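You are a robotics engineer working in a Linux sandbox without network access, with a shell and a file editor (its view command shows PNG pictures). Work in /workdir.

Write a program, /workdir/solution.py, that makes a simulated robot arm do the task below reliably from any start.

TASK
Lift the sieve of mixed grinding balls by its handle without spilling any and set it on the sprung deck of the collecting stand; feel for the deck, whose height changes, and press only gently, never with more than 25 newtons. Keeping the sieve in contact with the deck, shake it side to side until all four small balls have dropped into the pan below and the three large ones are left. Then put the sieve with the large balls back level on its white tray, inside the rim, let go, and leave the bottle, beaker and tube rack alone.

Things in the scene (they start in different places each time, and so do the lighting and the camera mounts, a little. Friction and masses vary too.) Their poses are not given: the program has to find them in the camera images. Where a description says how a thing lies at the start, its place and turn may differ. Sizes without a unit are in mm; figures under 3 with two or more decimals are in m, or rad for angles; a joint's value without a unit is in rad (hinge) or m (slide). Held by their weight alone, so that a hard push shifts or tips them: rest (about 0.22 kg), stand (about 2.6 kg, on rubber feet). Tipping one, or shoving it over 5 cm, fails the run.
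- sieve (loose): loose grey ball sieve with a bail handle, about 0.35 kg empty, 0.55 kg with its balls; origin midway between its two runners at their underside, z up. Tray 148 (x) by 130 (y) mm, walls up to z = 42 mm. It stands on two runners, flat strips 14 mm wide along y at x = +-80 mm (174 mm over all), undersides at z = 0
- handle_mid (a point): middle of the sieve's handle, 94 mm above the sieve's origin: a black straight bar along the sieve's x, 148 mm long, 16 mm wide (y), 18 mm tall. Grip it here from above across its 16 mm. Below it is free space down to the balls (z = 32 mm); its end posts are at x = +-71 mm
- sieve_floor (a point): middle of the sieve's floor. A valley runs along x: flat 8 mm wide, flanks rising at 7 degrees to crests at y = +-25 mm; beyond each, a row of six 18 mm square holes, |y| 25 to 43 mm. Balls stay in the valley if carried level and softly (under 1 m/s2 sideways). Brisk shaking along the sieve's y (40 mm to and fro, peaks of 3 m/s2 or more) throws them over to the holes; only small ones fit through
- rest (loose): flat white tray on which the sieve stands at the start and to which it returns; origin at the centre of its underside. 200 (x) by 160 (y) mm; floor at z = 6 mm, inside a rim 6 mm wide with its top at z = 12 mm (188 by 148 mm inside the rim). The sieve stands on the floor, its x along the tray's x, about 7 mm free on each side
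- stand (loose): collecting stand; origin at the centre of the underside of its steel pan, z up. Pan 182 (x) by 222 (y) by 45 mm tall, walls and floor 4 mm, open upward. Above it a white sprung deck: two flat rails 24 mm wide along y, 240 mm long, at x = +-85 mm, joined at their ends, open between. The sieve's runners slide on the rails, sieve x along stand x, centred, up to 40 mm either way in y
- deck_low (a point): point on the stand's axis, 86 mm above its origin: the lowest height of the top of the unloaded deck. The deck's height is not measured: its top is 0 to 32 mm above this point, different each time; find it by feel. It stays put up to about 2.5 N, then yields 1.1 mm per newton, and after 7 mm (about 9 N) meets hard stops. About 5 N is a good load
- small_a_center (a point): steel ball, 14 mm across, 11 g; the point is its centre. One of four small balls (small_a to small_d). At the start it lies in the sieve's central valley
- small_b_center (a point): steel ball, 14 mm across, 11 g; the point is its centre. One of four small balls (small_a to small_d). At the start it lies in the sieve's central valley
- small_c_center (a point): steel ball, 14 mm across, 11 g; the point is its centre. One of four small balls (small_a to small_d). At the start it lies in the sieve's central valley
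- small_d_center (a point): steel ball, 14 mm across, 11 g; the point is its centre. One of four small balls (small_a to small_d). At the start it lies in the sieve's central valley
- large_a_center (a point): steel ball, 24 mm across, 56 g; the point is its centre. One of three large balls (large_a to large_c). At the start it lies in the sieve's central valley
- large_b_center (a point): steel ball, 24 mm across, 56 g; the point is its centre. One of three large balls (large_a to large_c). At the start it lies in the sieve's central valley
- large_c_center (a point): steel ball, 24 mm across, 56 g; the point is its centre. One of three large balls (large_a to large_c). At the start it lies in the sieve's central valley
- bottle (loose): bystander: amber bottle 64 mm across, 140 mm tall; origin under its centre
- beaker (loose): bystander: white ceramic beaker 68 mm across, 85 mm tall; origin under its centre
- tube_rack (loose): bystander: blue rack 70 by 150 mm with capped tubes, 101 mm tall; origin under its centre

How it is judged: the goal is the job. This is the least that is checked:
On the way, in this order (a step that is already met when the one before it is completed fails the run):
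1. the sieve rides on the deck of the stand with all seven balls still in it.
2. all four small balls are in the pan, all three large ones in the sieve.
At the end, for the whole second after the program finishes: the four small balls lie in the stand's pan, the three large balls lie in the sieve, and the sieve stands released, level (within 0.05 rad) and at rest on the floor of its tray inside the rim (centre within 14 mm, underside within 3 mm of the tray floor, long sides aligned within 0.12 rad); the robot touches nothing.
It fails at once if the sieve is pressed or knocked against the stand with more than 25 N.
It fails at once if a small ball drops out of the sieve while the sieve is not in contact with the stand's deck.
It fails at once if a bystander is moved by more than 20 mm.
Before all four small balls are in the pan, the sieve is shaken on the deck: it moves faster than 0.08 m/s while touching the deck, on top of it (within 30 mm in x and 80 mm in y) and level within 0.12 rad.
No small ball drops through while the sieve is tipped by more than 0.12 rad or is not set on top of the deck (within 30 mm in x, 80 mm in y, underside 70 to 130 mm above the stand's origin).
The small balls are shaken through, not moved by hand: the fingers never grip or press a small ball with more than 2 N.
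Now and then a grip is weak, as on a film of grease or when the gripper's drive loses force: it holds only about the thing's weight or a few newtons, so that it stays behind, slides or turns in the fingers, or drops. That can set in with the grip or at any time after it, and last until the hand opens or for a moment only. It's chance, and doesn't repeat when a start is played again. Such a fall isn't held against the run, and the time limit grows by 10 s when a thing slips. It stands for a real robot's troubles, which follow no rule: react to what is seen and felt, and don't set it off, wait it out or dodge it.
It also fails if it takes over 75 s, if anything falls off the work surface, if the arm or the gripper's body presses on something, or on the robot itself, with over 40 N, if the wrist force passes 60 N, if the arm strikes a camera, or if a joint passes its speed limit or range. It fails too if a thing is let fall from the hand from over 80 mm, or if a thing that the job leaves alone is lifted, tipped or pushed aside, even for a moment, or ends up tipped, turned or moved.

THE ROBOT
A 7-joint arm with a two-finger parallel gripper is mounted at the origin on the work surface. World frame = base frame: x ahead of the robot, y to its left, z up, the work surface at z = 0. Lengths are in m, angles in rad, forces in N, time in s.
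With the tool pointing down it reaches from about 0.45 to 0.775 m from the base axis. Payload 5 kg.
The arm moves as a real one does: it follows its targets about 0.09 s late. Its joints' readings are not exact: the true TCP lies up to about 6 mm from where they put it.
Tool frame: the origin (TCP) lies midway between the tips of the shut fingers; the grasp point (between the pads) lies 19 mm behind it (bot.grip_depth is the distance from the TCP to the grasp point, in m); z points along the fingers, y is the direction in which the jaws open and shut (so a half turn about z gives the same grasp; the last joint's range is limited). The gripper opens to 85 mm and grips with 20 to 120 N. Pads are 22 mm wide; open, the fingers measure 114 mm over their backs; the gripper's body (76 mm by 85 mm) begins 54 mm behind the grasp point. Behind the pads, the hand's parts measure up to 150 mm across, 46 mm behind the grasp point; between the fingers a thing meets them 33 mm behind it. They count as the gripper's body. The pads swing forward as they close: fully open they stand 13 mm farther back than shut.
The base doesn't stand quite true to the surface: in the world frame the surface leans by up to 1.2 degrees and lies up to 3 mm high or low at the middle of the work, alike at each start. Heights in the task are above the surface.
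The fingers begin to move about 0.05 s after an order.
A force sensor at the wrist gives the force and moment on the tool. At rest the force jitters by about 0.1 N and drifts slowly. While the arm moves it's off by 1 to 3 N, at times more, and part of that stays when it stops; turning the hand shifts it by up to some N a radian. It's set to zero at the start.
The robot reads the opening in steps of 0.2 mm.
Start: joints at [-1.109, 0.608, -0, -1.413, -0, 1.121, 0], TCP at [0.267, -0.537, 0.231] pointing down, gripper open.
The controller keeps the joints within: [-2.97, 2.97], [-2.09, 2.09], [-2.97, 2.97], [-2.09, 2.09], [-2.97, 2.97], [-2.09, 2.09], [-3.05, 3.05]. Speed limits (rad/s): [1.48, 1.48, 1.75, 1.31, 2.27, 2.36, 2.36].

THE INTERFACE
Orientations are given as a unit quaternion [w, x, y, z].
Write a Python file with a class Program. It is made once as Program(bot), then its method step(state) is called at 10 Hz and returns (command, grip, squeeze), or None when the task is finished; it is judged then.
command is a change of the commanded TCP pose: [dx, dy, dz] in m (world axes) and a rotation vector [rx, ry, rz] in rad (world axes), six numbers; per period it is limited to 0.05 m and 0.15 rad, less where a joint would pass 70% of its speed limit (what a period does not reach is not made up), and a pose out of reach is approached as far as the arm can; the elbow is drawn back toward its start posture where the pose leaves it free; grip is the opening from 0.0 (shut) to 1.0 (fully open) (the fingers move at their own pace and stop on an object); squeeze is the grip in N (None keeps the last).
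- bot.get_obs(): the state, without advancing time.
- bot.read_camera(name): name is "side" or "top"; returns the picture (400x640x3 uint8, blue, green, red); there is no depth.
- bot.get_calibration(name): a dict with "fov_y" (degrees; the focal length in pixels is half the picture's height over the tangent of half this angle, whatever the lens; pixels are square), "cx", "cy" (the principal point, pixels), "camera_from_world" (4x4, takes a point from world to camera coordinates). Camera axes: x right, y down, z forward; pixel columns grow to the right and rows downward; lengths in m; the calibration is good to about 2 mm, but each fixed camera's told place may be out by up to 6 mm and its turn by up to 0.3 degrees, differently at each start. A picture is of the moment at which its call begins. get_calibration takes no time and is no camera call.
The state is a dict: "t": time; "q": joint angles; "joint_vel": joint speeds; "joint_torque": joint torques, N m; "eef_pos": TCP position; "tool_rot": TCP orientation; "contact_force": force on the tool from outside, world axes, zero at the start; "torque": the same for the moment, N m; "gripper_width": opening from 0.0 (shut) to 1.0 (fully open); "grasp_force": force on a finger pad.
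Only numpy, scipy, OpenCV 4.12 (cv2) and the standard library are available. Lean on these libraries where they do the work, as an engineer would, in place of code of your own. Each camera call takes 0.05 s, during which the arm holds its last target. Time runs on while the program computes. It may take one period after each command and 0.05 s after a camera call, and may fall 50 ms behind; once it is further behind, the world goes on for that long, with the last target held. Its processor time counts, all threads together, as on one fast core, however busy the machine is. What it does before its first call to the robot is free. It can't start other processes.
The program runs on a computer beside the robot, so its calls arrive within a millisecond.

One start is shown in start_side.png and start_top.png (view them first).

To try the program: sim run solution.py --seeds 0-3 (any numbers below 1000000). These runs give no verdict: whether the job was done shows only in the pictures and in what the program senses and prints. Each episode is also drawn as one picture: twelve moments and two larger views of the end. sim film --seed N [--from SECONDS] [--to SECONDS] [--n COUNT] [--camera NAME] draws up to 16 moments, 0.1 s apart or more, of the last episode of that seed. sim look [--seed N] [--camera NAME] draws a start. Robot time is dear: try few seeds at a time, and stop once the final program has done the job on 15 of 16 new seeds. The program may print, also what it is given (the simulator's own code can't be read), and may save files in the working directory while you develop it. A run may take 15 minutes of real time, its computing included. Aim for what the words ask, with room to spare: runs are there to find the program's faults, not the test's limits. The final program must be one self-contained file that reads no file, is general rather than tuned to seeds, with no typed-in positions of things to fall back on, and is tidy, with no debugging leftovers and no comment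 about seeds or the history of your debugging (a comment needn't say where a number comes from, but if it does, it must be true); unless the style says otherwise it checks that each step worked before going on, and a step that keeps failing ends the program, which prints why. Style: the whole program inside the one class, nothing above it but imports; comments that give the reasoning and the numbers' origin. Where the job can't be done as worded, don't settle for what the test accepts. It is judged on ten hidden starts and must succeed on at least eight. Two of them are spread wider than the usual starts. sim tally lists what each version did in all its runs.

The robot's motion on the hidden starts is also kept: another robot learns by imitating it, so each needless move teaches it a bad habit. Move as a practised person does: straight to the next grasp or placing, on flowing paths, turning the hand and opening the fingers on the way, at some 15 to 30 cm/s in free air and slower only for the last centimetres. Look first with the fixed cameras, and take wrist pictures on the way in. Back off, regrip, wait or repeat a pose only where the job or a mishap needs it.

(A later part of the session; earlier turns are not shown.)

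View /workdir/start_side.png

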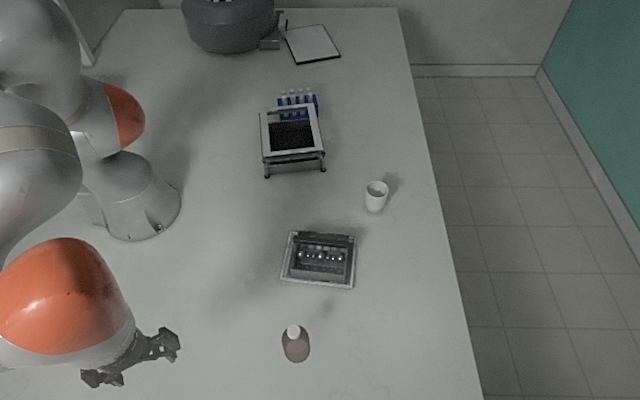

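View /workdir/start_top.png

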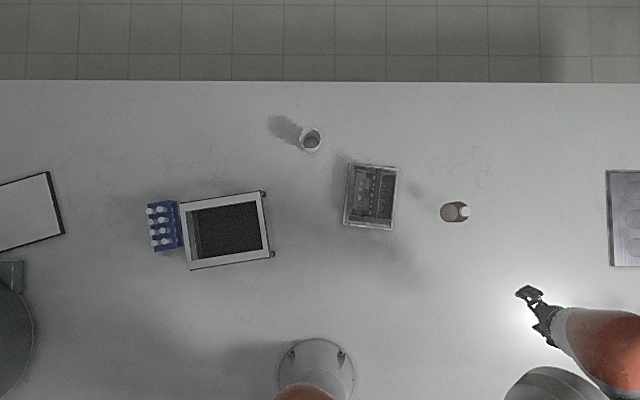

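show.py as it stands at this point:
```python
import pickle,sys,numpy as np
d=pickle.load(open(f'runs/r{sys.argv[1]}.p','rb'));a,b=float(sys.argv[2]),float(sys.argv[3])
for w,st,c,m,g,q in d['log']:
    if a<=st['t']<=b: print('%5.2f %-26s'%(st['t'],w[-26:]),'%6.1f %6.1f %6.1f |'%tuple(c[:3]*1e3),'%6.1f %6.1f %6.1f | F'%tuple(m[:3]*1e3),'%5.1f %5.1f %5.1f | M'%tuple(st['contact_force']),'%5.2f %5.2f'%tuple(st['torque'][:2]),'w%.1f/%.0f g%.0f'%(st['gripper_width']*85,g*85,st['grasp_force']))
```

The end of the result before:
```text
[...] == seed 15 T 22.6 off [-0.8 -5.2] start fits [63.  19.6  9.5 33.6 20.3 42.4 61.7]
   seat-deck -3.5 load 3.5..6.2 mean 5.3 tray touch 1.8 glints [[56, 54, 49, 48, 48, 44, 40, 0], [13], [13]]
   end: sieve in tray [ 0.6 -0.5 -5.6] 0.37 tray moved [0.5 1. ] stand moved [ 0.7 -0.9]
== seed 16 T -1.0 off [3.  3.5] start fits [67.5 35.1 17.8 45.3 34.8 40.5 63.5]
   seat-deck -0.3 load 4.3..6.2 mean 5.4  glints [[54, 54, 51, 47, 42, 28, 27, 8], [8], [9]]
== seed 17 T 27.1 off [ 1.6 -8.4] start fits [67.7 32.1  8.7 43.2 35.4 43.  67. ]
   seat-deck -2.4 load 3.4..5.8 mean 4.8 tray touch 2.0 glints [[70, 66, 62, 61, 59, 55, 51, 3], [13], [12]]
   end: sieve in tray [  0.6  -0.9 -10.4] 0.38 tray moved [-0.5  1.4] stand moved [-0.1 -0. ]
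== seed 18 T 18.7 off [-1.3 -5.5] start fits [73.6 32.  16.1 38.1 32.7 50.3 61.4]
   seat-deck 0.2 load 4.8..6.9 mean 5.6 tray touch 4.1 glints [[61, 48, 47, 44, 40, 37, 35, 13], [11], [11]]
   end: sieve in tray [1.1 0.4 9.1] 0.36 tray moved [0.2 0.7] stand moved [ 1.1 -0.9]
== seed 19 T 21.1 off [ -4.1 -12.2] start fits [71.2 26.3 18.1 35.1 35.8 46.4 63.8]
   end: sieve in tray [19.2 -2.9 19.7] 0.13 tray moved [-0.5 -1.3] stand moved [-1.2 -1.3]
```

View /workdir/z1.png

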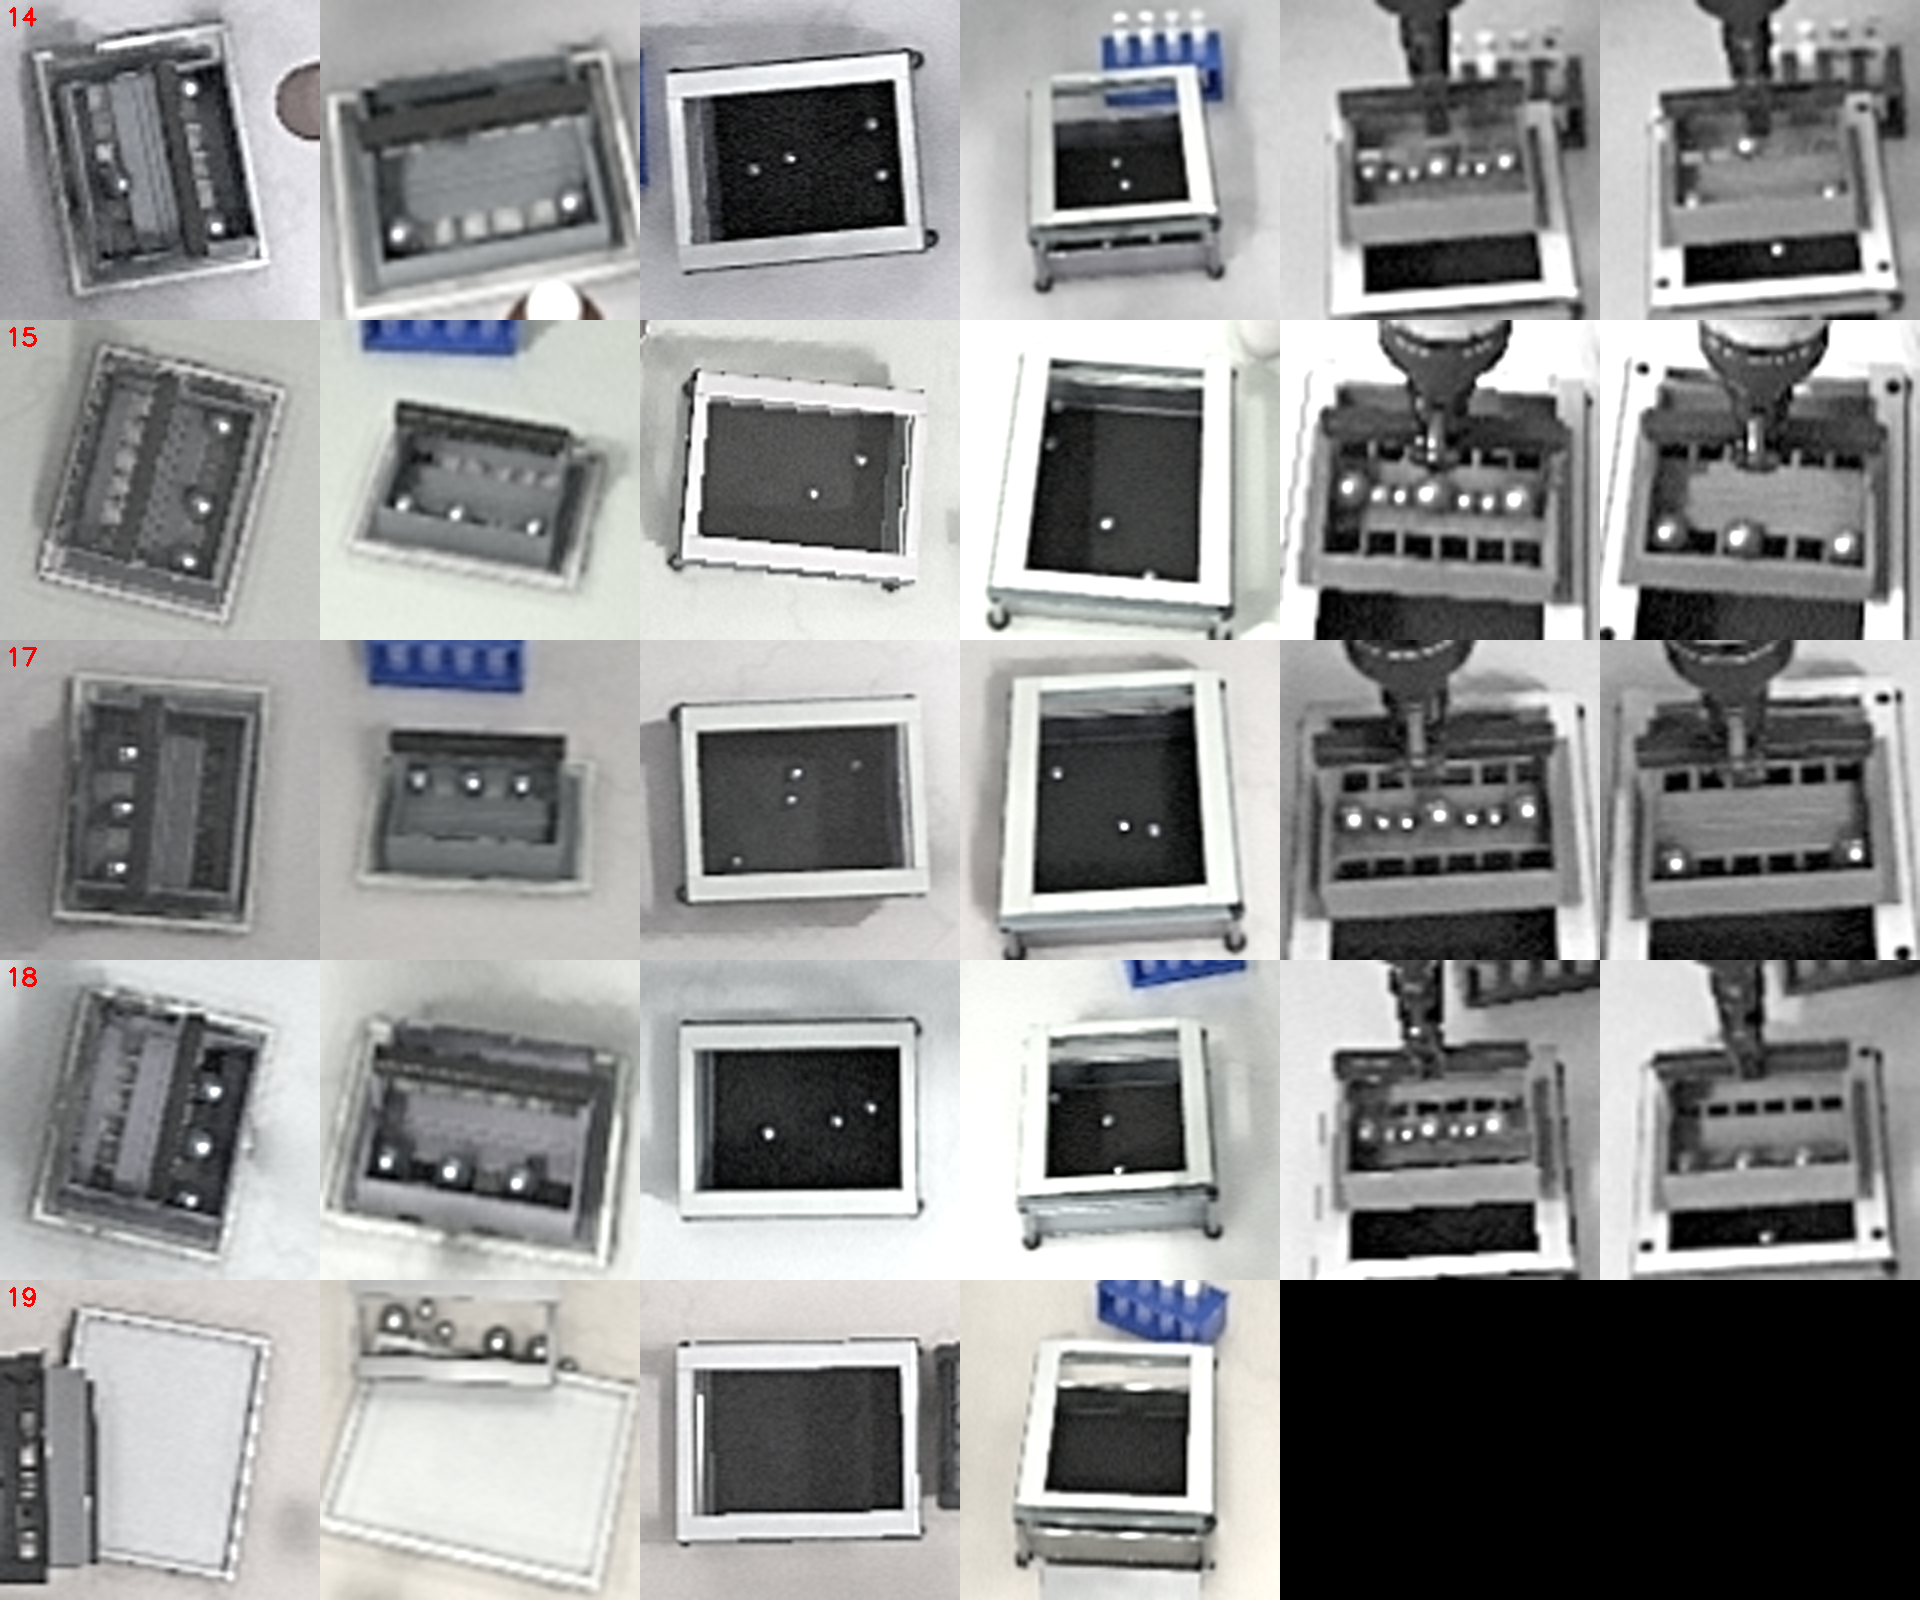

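```bash
cd /workdir; python3 - <<'E'
import pickle,numpy as np
np.set_printoptions(precision=2,suppress=True,linewidth=200)
for s in(16,17,19):
  for f in pickle.load(open(f'runs/r{s}.p','rb'))['fits']:
    if len(f[1])==2 and f[0]>0 or (s==19 and f[0]>7): print(s,f[0],f[1],f[2],f[4],round(f[5],2))
E
sim film --seed 16 --from 12.5 --to 20 --n 9 --camera side; ls -t pics | head -1; cp pics/$(ls -t pics | head -1) z1.png
```

View /workdir/z1.png

```text
16 15.9 ['top', 'side'] 8 [ 0.53 -0.15  0.01  0.    0.   -0.07] 0.1
16 15.9 ['top', 'side'] 8 [ 0.53 -0.16  0.01  0.    0.   -0.05] 0.16
16 15.9 ['top', 'side'] 24 [ 0.55 -0.08  0.09  0.    0.   -0.03] 0.32
16 15.9 ['top', 'side'] 24 [ 0.55 -0.08  0.08 -0.03 -0.13  0.01] 0.3
16 23.2417 ['top', 'side'] 8 [ 0.53 -0.16  0.01  0.    0.   -0.05] 0.15
16 23.2417 ['top', 'side'] 8 [ 0.53 -0.16  0.01  0.    0.   -0.05] 0.15
16 23.2417 ['top', 'side'] 24 [ 0.55 -0.08  0.09  0.    0.   -0.03] 0.32
16 23.2417 ['top', 'side'] 24 [ 0.55 -0.08  0.08 -0.03 -0.14  0.01] 0.3
16 30.5833 ['top', 'side'] 8 [ 0.53 -0.16  0.01  0.    0.   -0.05] 0.16
16 30.5833 ['top', 'side'] 8 [ 0.53 -0.16  0.01  0.    0.   -0.05] 0.16
16 30.5833 ['top', 'side'] 24 [ 0.55 -0.11  0.01  0.    0.    0.02] 0.29
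16 30.5833 ['top', 'side'] 24 [ 0.55 -0.12  0.01 -0.09  0.    0.  ] 0.31
17 19.3 ['top', 'side'] 8 [ 0.54  0.25  0.01  0.    0.   -0.07] 0.14
17 19.3 ['top', 'side'] 8 [ 0.54  0.25  0.01  0.    0.   -0.07] 0.15
17 19.3 ['top', 'side'] 24 [ 0.54  0.22  0.01  0.    0.   -0.05] 0.45
17 19.3 ['top', 'side'] 24 [ 0.54  0.22  0.01 -0.05  0.02 -0.04] 0.41
19 9.45 ['top', 'side'] 8 [ 0.56 -0.18  0.01  0.    0.   -0.21] 0.09
19 9.45 ['top', 'side'] 8 [ 0.56 -0.18  0.01  0.    0.   -0.17] 0.19
19 9.45 ['top', 'side'] 24 [0.52 0.09 0.06 0.   0.   0.03] 0.48
19 9.45 ['top', 'side'] 24 [ 0.52  0.09  0.06 -0.05  0.01  0.03] 0.45
19 13.6667 ['side'] 24 [ 0.52  0.09  0.06 -0.05  0.01  0.02] 0.54
19 15.6167 ['side'] 24 [ 0.52  0.09  0.06 -0.05  0.01  0.02] 0.53
19 17.5667 ['side'] 24 [ 0.52  0.09  0.06 -0.05  0.01  0.03] 0.54
19 19.5167 ['side'] 24 [ 0.52  0.09  0.06 -0.05  0.01  0.02] 0.54
picture: /workdir/pics/part_13_16.png
part_13_16.png
```

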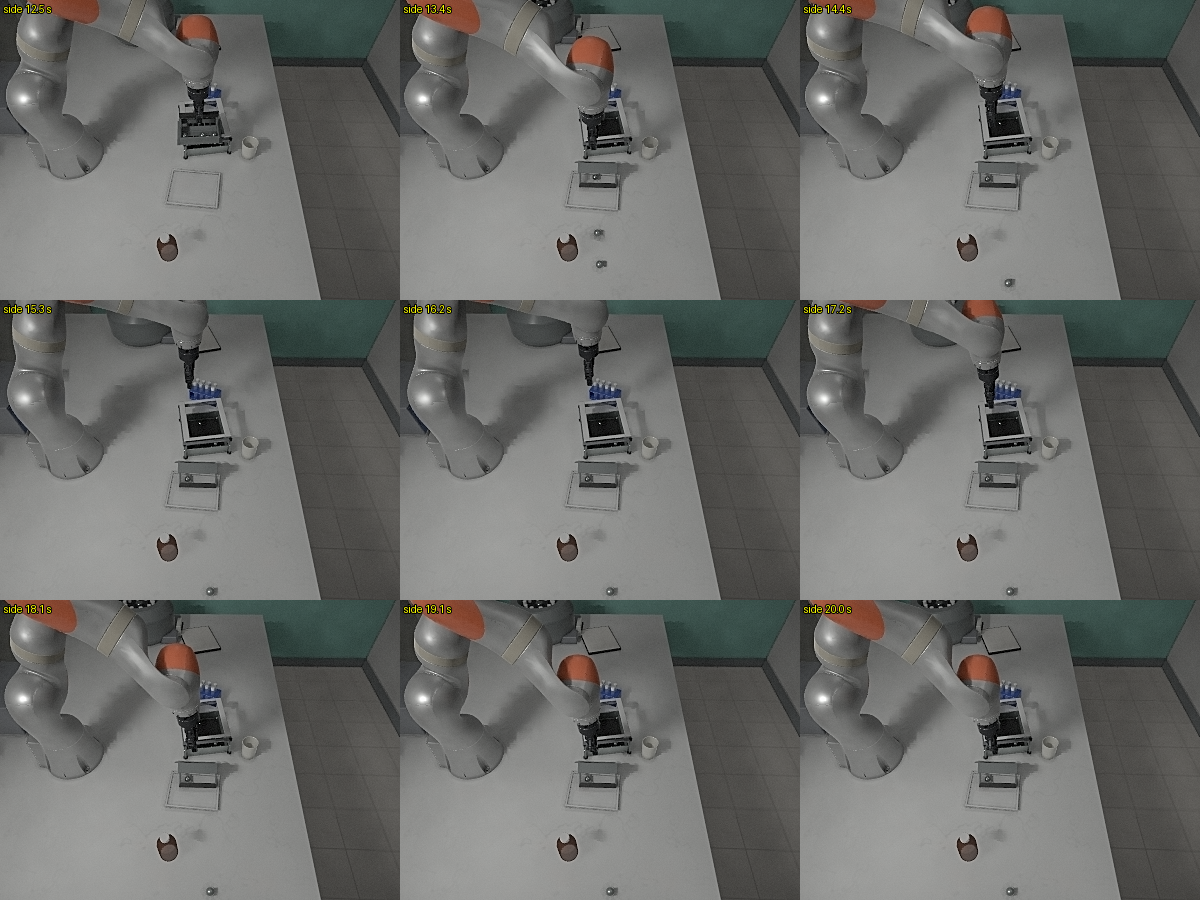

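```bash
cd /workdir; python3 - <<'E'
import pickle,numpy as np
for s in list(range(0,20)):
    L=pickle.load(open(f'runs/r{s}.p','rb'))['log']
    ev=[(round(l[1]['t'],1),l[0][-14:],int(l[1]['grasp_force'])) for a,l in zip(L,L[1:]) if l[4]==0 and abs(l[1]['grasp_force']-a[1]['grasp_force'])>3 and a[1]['grasp_force']>1]
    if ev: print(s,ev[:8])
E
python3 show.py 8 5.2 9.6 | cut -c1-20,34-;python3 summ.py 8 -v
```

```text
0 [(9.9, 'sift', 84)]
3 [(3.9, '_on_deck/carry', 39)]
4 [(5.3, '_on_deck/carry', 39)]
6 [(5.4, '_on_deck/carry', 39)]
7 [(3.6, '_on_deck/carry', 39)]
8 [(6.9, '_on_deck/carry', 48)]
13 [(3.7, '_on_deck/carry', 38)]
14 [(3.5, '_on_deck/carry', 39), (3.6, '_on_deck/carry', 0), (6.0, '_on_deck/carry', 39)]
15 [(5.2, '_on_deck/carry', 39), (13.2, '_on_tray/carry', 0)]
16 [(12.6, '_on_tray/carry', 0)]
17 [(15.8, '_on_tray/carry', 0), (23.0, '_on_tray/carry', 38)]
18 [(7.4, '_on_deck/carry', 0)]
19 [(6.2, '_on_deck/carry', 0)]
 5.20 pick           516.1  256.0    6.0 |  516.1  256.2    6.0 | F   1.4   3.6   1.6 | M  0.36 -0.00 w16.1/0 g1
 5.30 set_on_deck/ca 516.4  253.0    6.5 |  516.5  253.1    6.1 | F   0.5   0.7   3.9 | M  0.03  0.07 w15.5/0 g39
 5.45 set_on_deck/ca 516.4  253.0    8.5 |  516.5  253.1    6.2 | F   1.3   0.8  -3.1 | M -0.00 -0.08 w15.5/0 g39
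 5.55 set_on_deck/ca 516.4  253.0   13.5 |  516.2  252.9    6.9 | F   1.0   0.6  -5.6 | M  0.01  0.02 w15.5/0 g39
 5.65 set_on_deck/ca 516.4  253.0   22.3 |  516.2  252.9    9.7 | F   0.5   0.1  -6.2 | M -0.01  0.02 w15.5/0 g39
 5.75 set_on_deck/ca 516.4  253.0   35.0 |  516.1  252.8   15.7 | F   0.6  -0.1  -6.6 | M -0.02  0.02 w15.5/0 g39
 5.85 set_on_deck/ca 516.4  253.0   50.5 |  516.2  252.8   25.4 | F   0.8  -0.1  -5.7 | M -0.02  0.00 w15.5/0 g39
 6.00 set_on_deck/ca 516.4  253.0   67.6 |  516.1  252.8   39.4 | F   1.1  -0.3  -7.6 | M -0.03  0.02 w15.5/0 g39
 6.10 set_on_deck/ca 516.5  252.7   85.3 |  516.2  252.8   54.4 | F   0.4  -0.1  -5.3 | M -0.01  0.01 w15.5/0 g39
 6.20 set_on_deck/ca 516.7  251.3  102.4 |  516.3  252.8   71.5 | F   0.9   1.0  -4.9 | M -0.03  0.01 w15.5/0 g39
 6.30 set_on_deck/ca 517.1  247.6  117.9 |  516.5  252.2   89.0 | F   1.0   0.9  -4.9 | M  0.02  0.00 w15.5/0 g39
 6.40 set_on_deck/ca 517.9  240.6  130.6 |  516.7  250.2  105.7 | F   1.1   0.3  -5.7 | M  0.03  0.00 w15.5/0 g39
 6.50 set_on_deck/ca 519.3  229.3  139.4 |  517.3  245.7  120.4 | F   1.1   0.5  -4.7 | M  0.06 -0.00 w15.5/0 g39
 6.60 set_on_deck/ca 521.1  213.6  144.4 |  518.3  237.7  132.1 | F   1.0   1.1  -4.6 | M  0.08  0.00 w15.5/0 g39
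 6.70 set_on_deck/ca 523.5  193.7  146.4 |  519.7  225.3  140.0 | F   1.2   1.2  -5.8 | M  0.05  0.02 w15.5/0 g39
 6.80 set_on_deck/ca 526.3  170.4  146.9 |  521.8  208.7  144.4 | F   0.5   1.5  -2.5 | M  0.13  0.02 w15.5/0 g38
 6.90 set_on_deck/ca 529.3  144.8  146.9 |  524.2  188.0  146.2 | F   0.5   1.0  -4.6 | M  0.06  0.03 w15.1/0 g49
 7.00 set_on_deck/ca 532.5  118.1  146.9 |  527.1  164.2  146.7 | F   1.2   1.4  -4.8 | M  0.05  0.02 w15.1/0 g48
 7.10 set_on_deck/ca 535.7   91.2  146.9 |  530.2  138.5  146.7 | F   0.6   1.7  -5.3 | M  0.02 -0.00 w15.1/0 g48
 7.20 set_on_deck/ca 539.0   64.2  146.9 |  533.4  111.8  146.7 | F   0.1   0.6  -5.3 | M  0.00  0.00 w15.1/0 g48
 7.30 set_on_deck/ca 542.2   37.2  146.9 |  536.6   84.9  146.7 | F   1.8   0.1  -6.4 | M -0.02  0.01 w15.1/0 g48
 7.40 set_on_deck/ca 545.4   10.2  146.9 |  539.8   58.0  146.7 | F  -0.5   0.2  -6.0 | M -0.01  0.00 w15.1/0 g48
 7.50 set_on_deck/ca 548.6  -16.7  146.9 |  543.0   31.0  146.7 | F   1.0   1.2  -3.8 | M -0.02 -0.01 w15.1/0 g48
 7.60 set_on_deck/ca 551.8  -43.7  146.9 |  546.2    4.0  146.7 | F   0.8   0.5  -4.9 | M -0.01 -0.00 w15.1/0 g48
 7.70 set_on_deck/ca 555.1  -70.7  146.9 |  549.4  -22.9  146.7 | F   0.7   0.8  -5.5 | M  0.00  0.00 w15.1/0 g48
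 7.80 set_on_deck/ca 558.3  -97.7  146.9 |  552.7  -49.9  146.7 | F   1.3   0.8  -4.3 | M -0.02  0.01 w15.1/0 g48
 7.90 set_on_deck/ca 561.5 -124.6  146.9 |  555.9  -76.8  146.7 | F   0.9   0.3  -6.1 | M -0.01 -0.01 w15.1/0 g48
 8.00 set_on_deck/ca 564.7 -151.6  146.9 |  559.1 -103.8  146.7 | F   0.8   0.7  -4.8 | M -0.01 -0.00 w15.1/0 g48
 8.10 set_on_deck/ca 567.9 -178.3  146.9 |  562.3 -130.8  146.7 | F   0.1   1.1  -4.8 | M  0.01 -0.00 w15.1/0 g48
 8.20 set_on_deck/ca 570.9 -203.8  146.9 |  565.5 -157.6  146.7 | F   0.4  -0.9  -4.7 | M -0.00 -0.01 w15.1/0 g48
 8.30 set_on_deck/ca 573.7 -227.2  146.9 |  568.7 -184.0  146.7 | F   1.7   0.1  -4.9 | M -0.01  0.00 w15.1/0 g48
 8.40 set_on_deck/ca 576.1 -247.1  146.9 |  571.6 -209.0  146.7 | F   1.3  -0.2  -5.7 | M -0.03  0.00 w15.1/0 g48
 8.50 set_on_deck/ca 578.0 -262.8  145.6 |  574.2 -231.4  146.7 | F   0.4  -0.2  -6.3 | M -0.07  0.01 w15.1/0 g48
 8.60 set_on_deck/ca 579.3 -274.1  141.6 |  576.4 -250.4  146.3 | F   0.7  -0.6  -4.1 | M -0.10  0.01 w15.1/0 g49
 8.70 set_on_deck/ca 580.1 -281.1  136.2 |  578.2 -265.1  144.3 | F   1.2  -0.5  -4.8 | M -0.07  0.02 w15.1/0 g49
 8.80 set_on_deck/ca 580.6 -284.8  132.2 |  579.3 -275.4  140.0 | F   0.9   0.1  -5.1 | M -0.06  0.03 w15.1/0 g49
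 8.90 set_on_deck/ca 580.8 -286.2  130.9 |  580.0 -281.7  135.1 | F   1.2   0.3  -6.2 | M -0.08  0.02 w15.1/0 g48
 9.00 set_on_deck/ca 580.8 -286.5  130.9 |  580.3 -284.8  131.8 | F   1.1  -0.5  -5.8 | M -0.03  0.02 w15.1/0 g48
 9.10 set_on_deck/fe 580.8 -286.5  128.7 |  580.5 -286.1  130.7 | F   1.0  -0.4  -5.7 | M -0.02  0.03 w15.1/0 g48
 9.25 set_on_deck/fe 580.8 -286.5  126.9 |  580.6 -286.4  130.0 | F   0.3   0.6  -5.1 | M -0.01  0.02 w15.1/0 g49
 9.35 set_on_deck/fe 580.8 -286.5  125.1 |  580.6 -286.4  128.1 | F   0.7   0.8  -5.5 | M  0.00  0.03 w15.1/0 g48
 9.45 set_on_deck/fe 580.8 -286.5  123.3 |  580.6 -286.4  126.2 | F   0.3   0.4  -5.4 | M -0.00  0.04 w15.1/0 g48
 9.55 set_on_deck/fe 580.8 -286.5  121.5 |  580.6 -286.4  124.4 | F   0.3   0.9  -5.7 | M  0.01  0.02 w15.1/0 g48
== seed 8 T 19.6 off [-1.2 -0.5] start fits [68.5 35.1 15.4 40.1 32.4 37.9 60.9]
   seat-deck 1.9 load 3.7..5.6 mean 4.5 tray touch 6.1 glints [[47, 43, 43, 42, 41, 38, 37, 12], [7], [7]]
    t5 0.39 [ 0.4 -3.   0.   0. ] | t6 0.36 [ 0.5  0.1  0.7 -0.3] | t6 0.36 [ 0.5  0.1 14.6 -0.6] | t9 0.34 [ 1.5 -0.1 -1.7 10.7] | t9 0.34 [ 1.4 -0.1 12.  16.8] | t13 0.34 [ 2.  -0.1 -1.3 -1.9] | t13 0.34 [ 1.9 -0.1 13.   0.6] | t13 0.34 [ 2.  -0.1 -1.  -0.7] | t13 0.34 [ 2.  -0.1 12.8  4.4] | t14 0.34 [ 1.7 -0.1 -1.9 17. ] | t14 0.34 [ 1.7 -0.1 12.3 18.8] | t17 0.33 [ 0.7  0.1 -4.   8.1] | t17 0.34 [0.9 0.1 8.9 8.4] | t20 0.34 [1.  0.8 0.  0. ] | t20 0.15 [-0.  -2.3  0.   0. ]
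   end: sieve in tray [ 0.7  1.3 -5.9] 0.41 tray moved [ 0.1 -0.4] stand moved [-1.1 -0.9]
```

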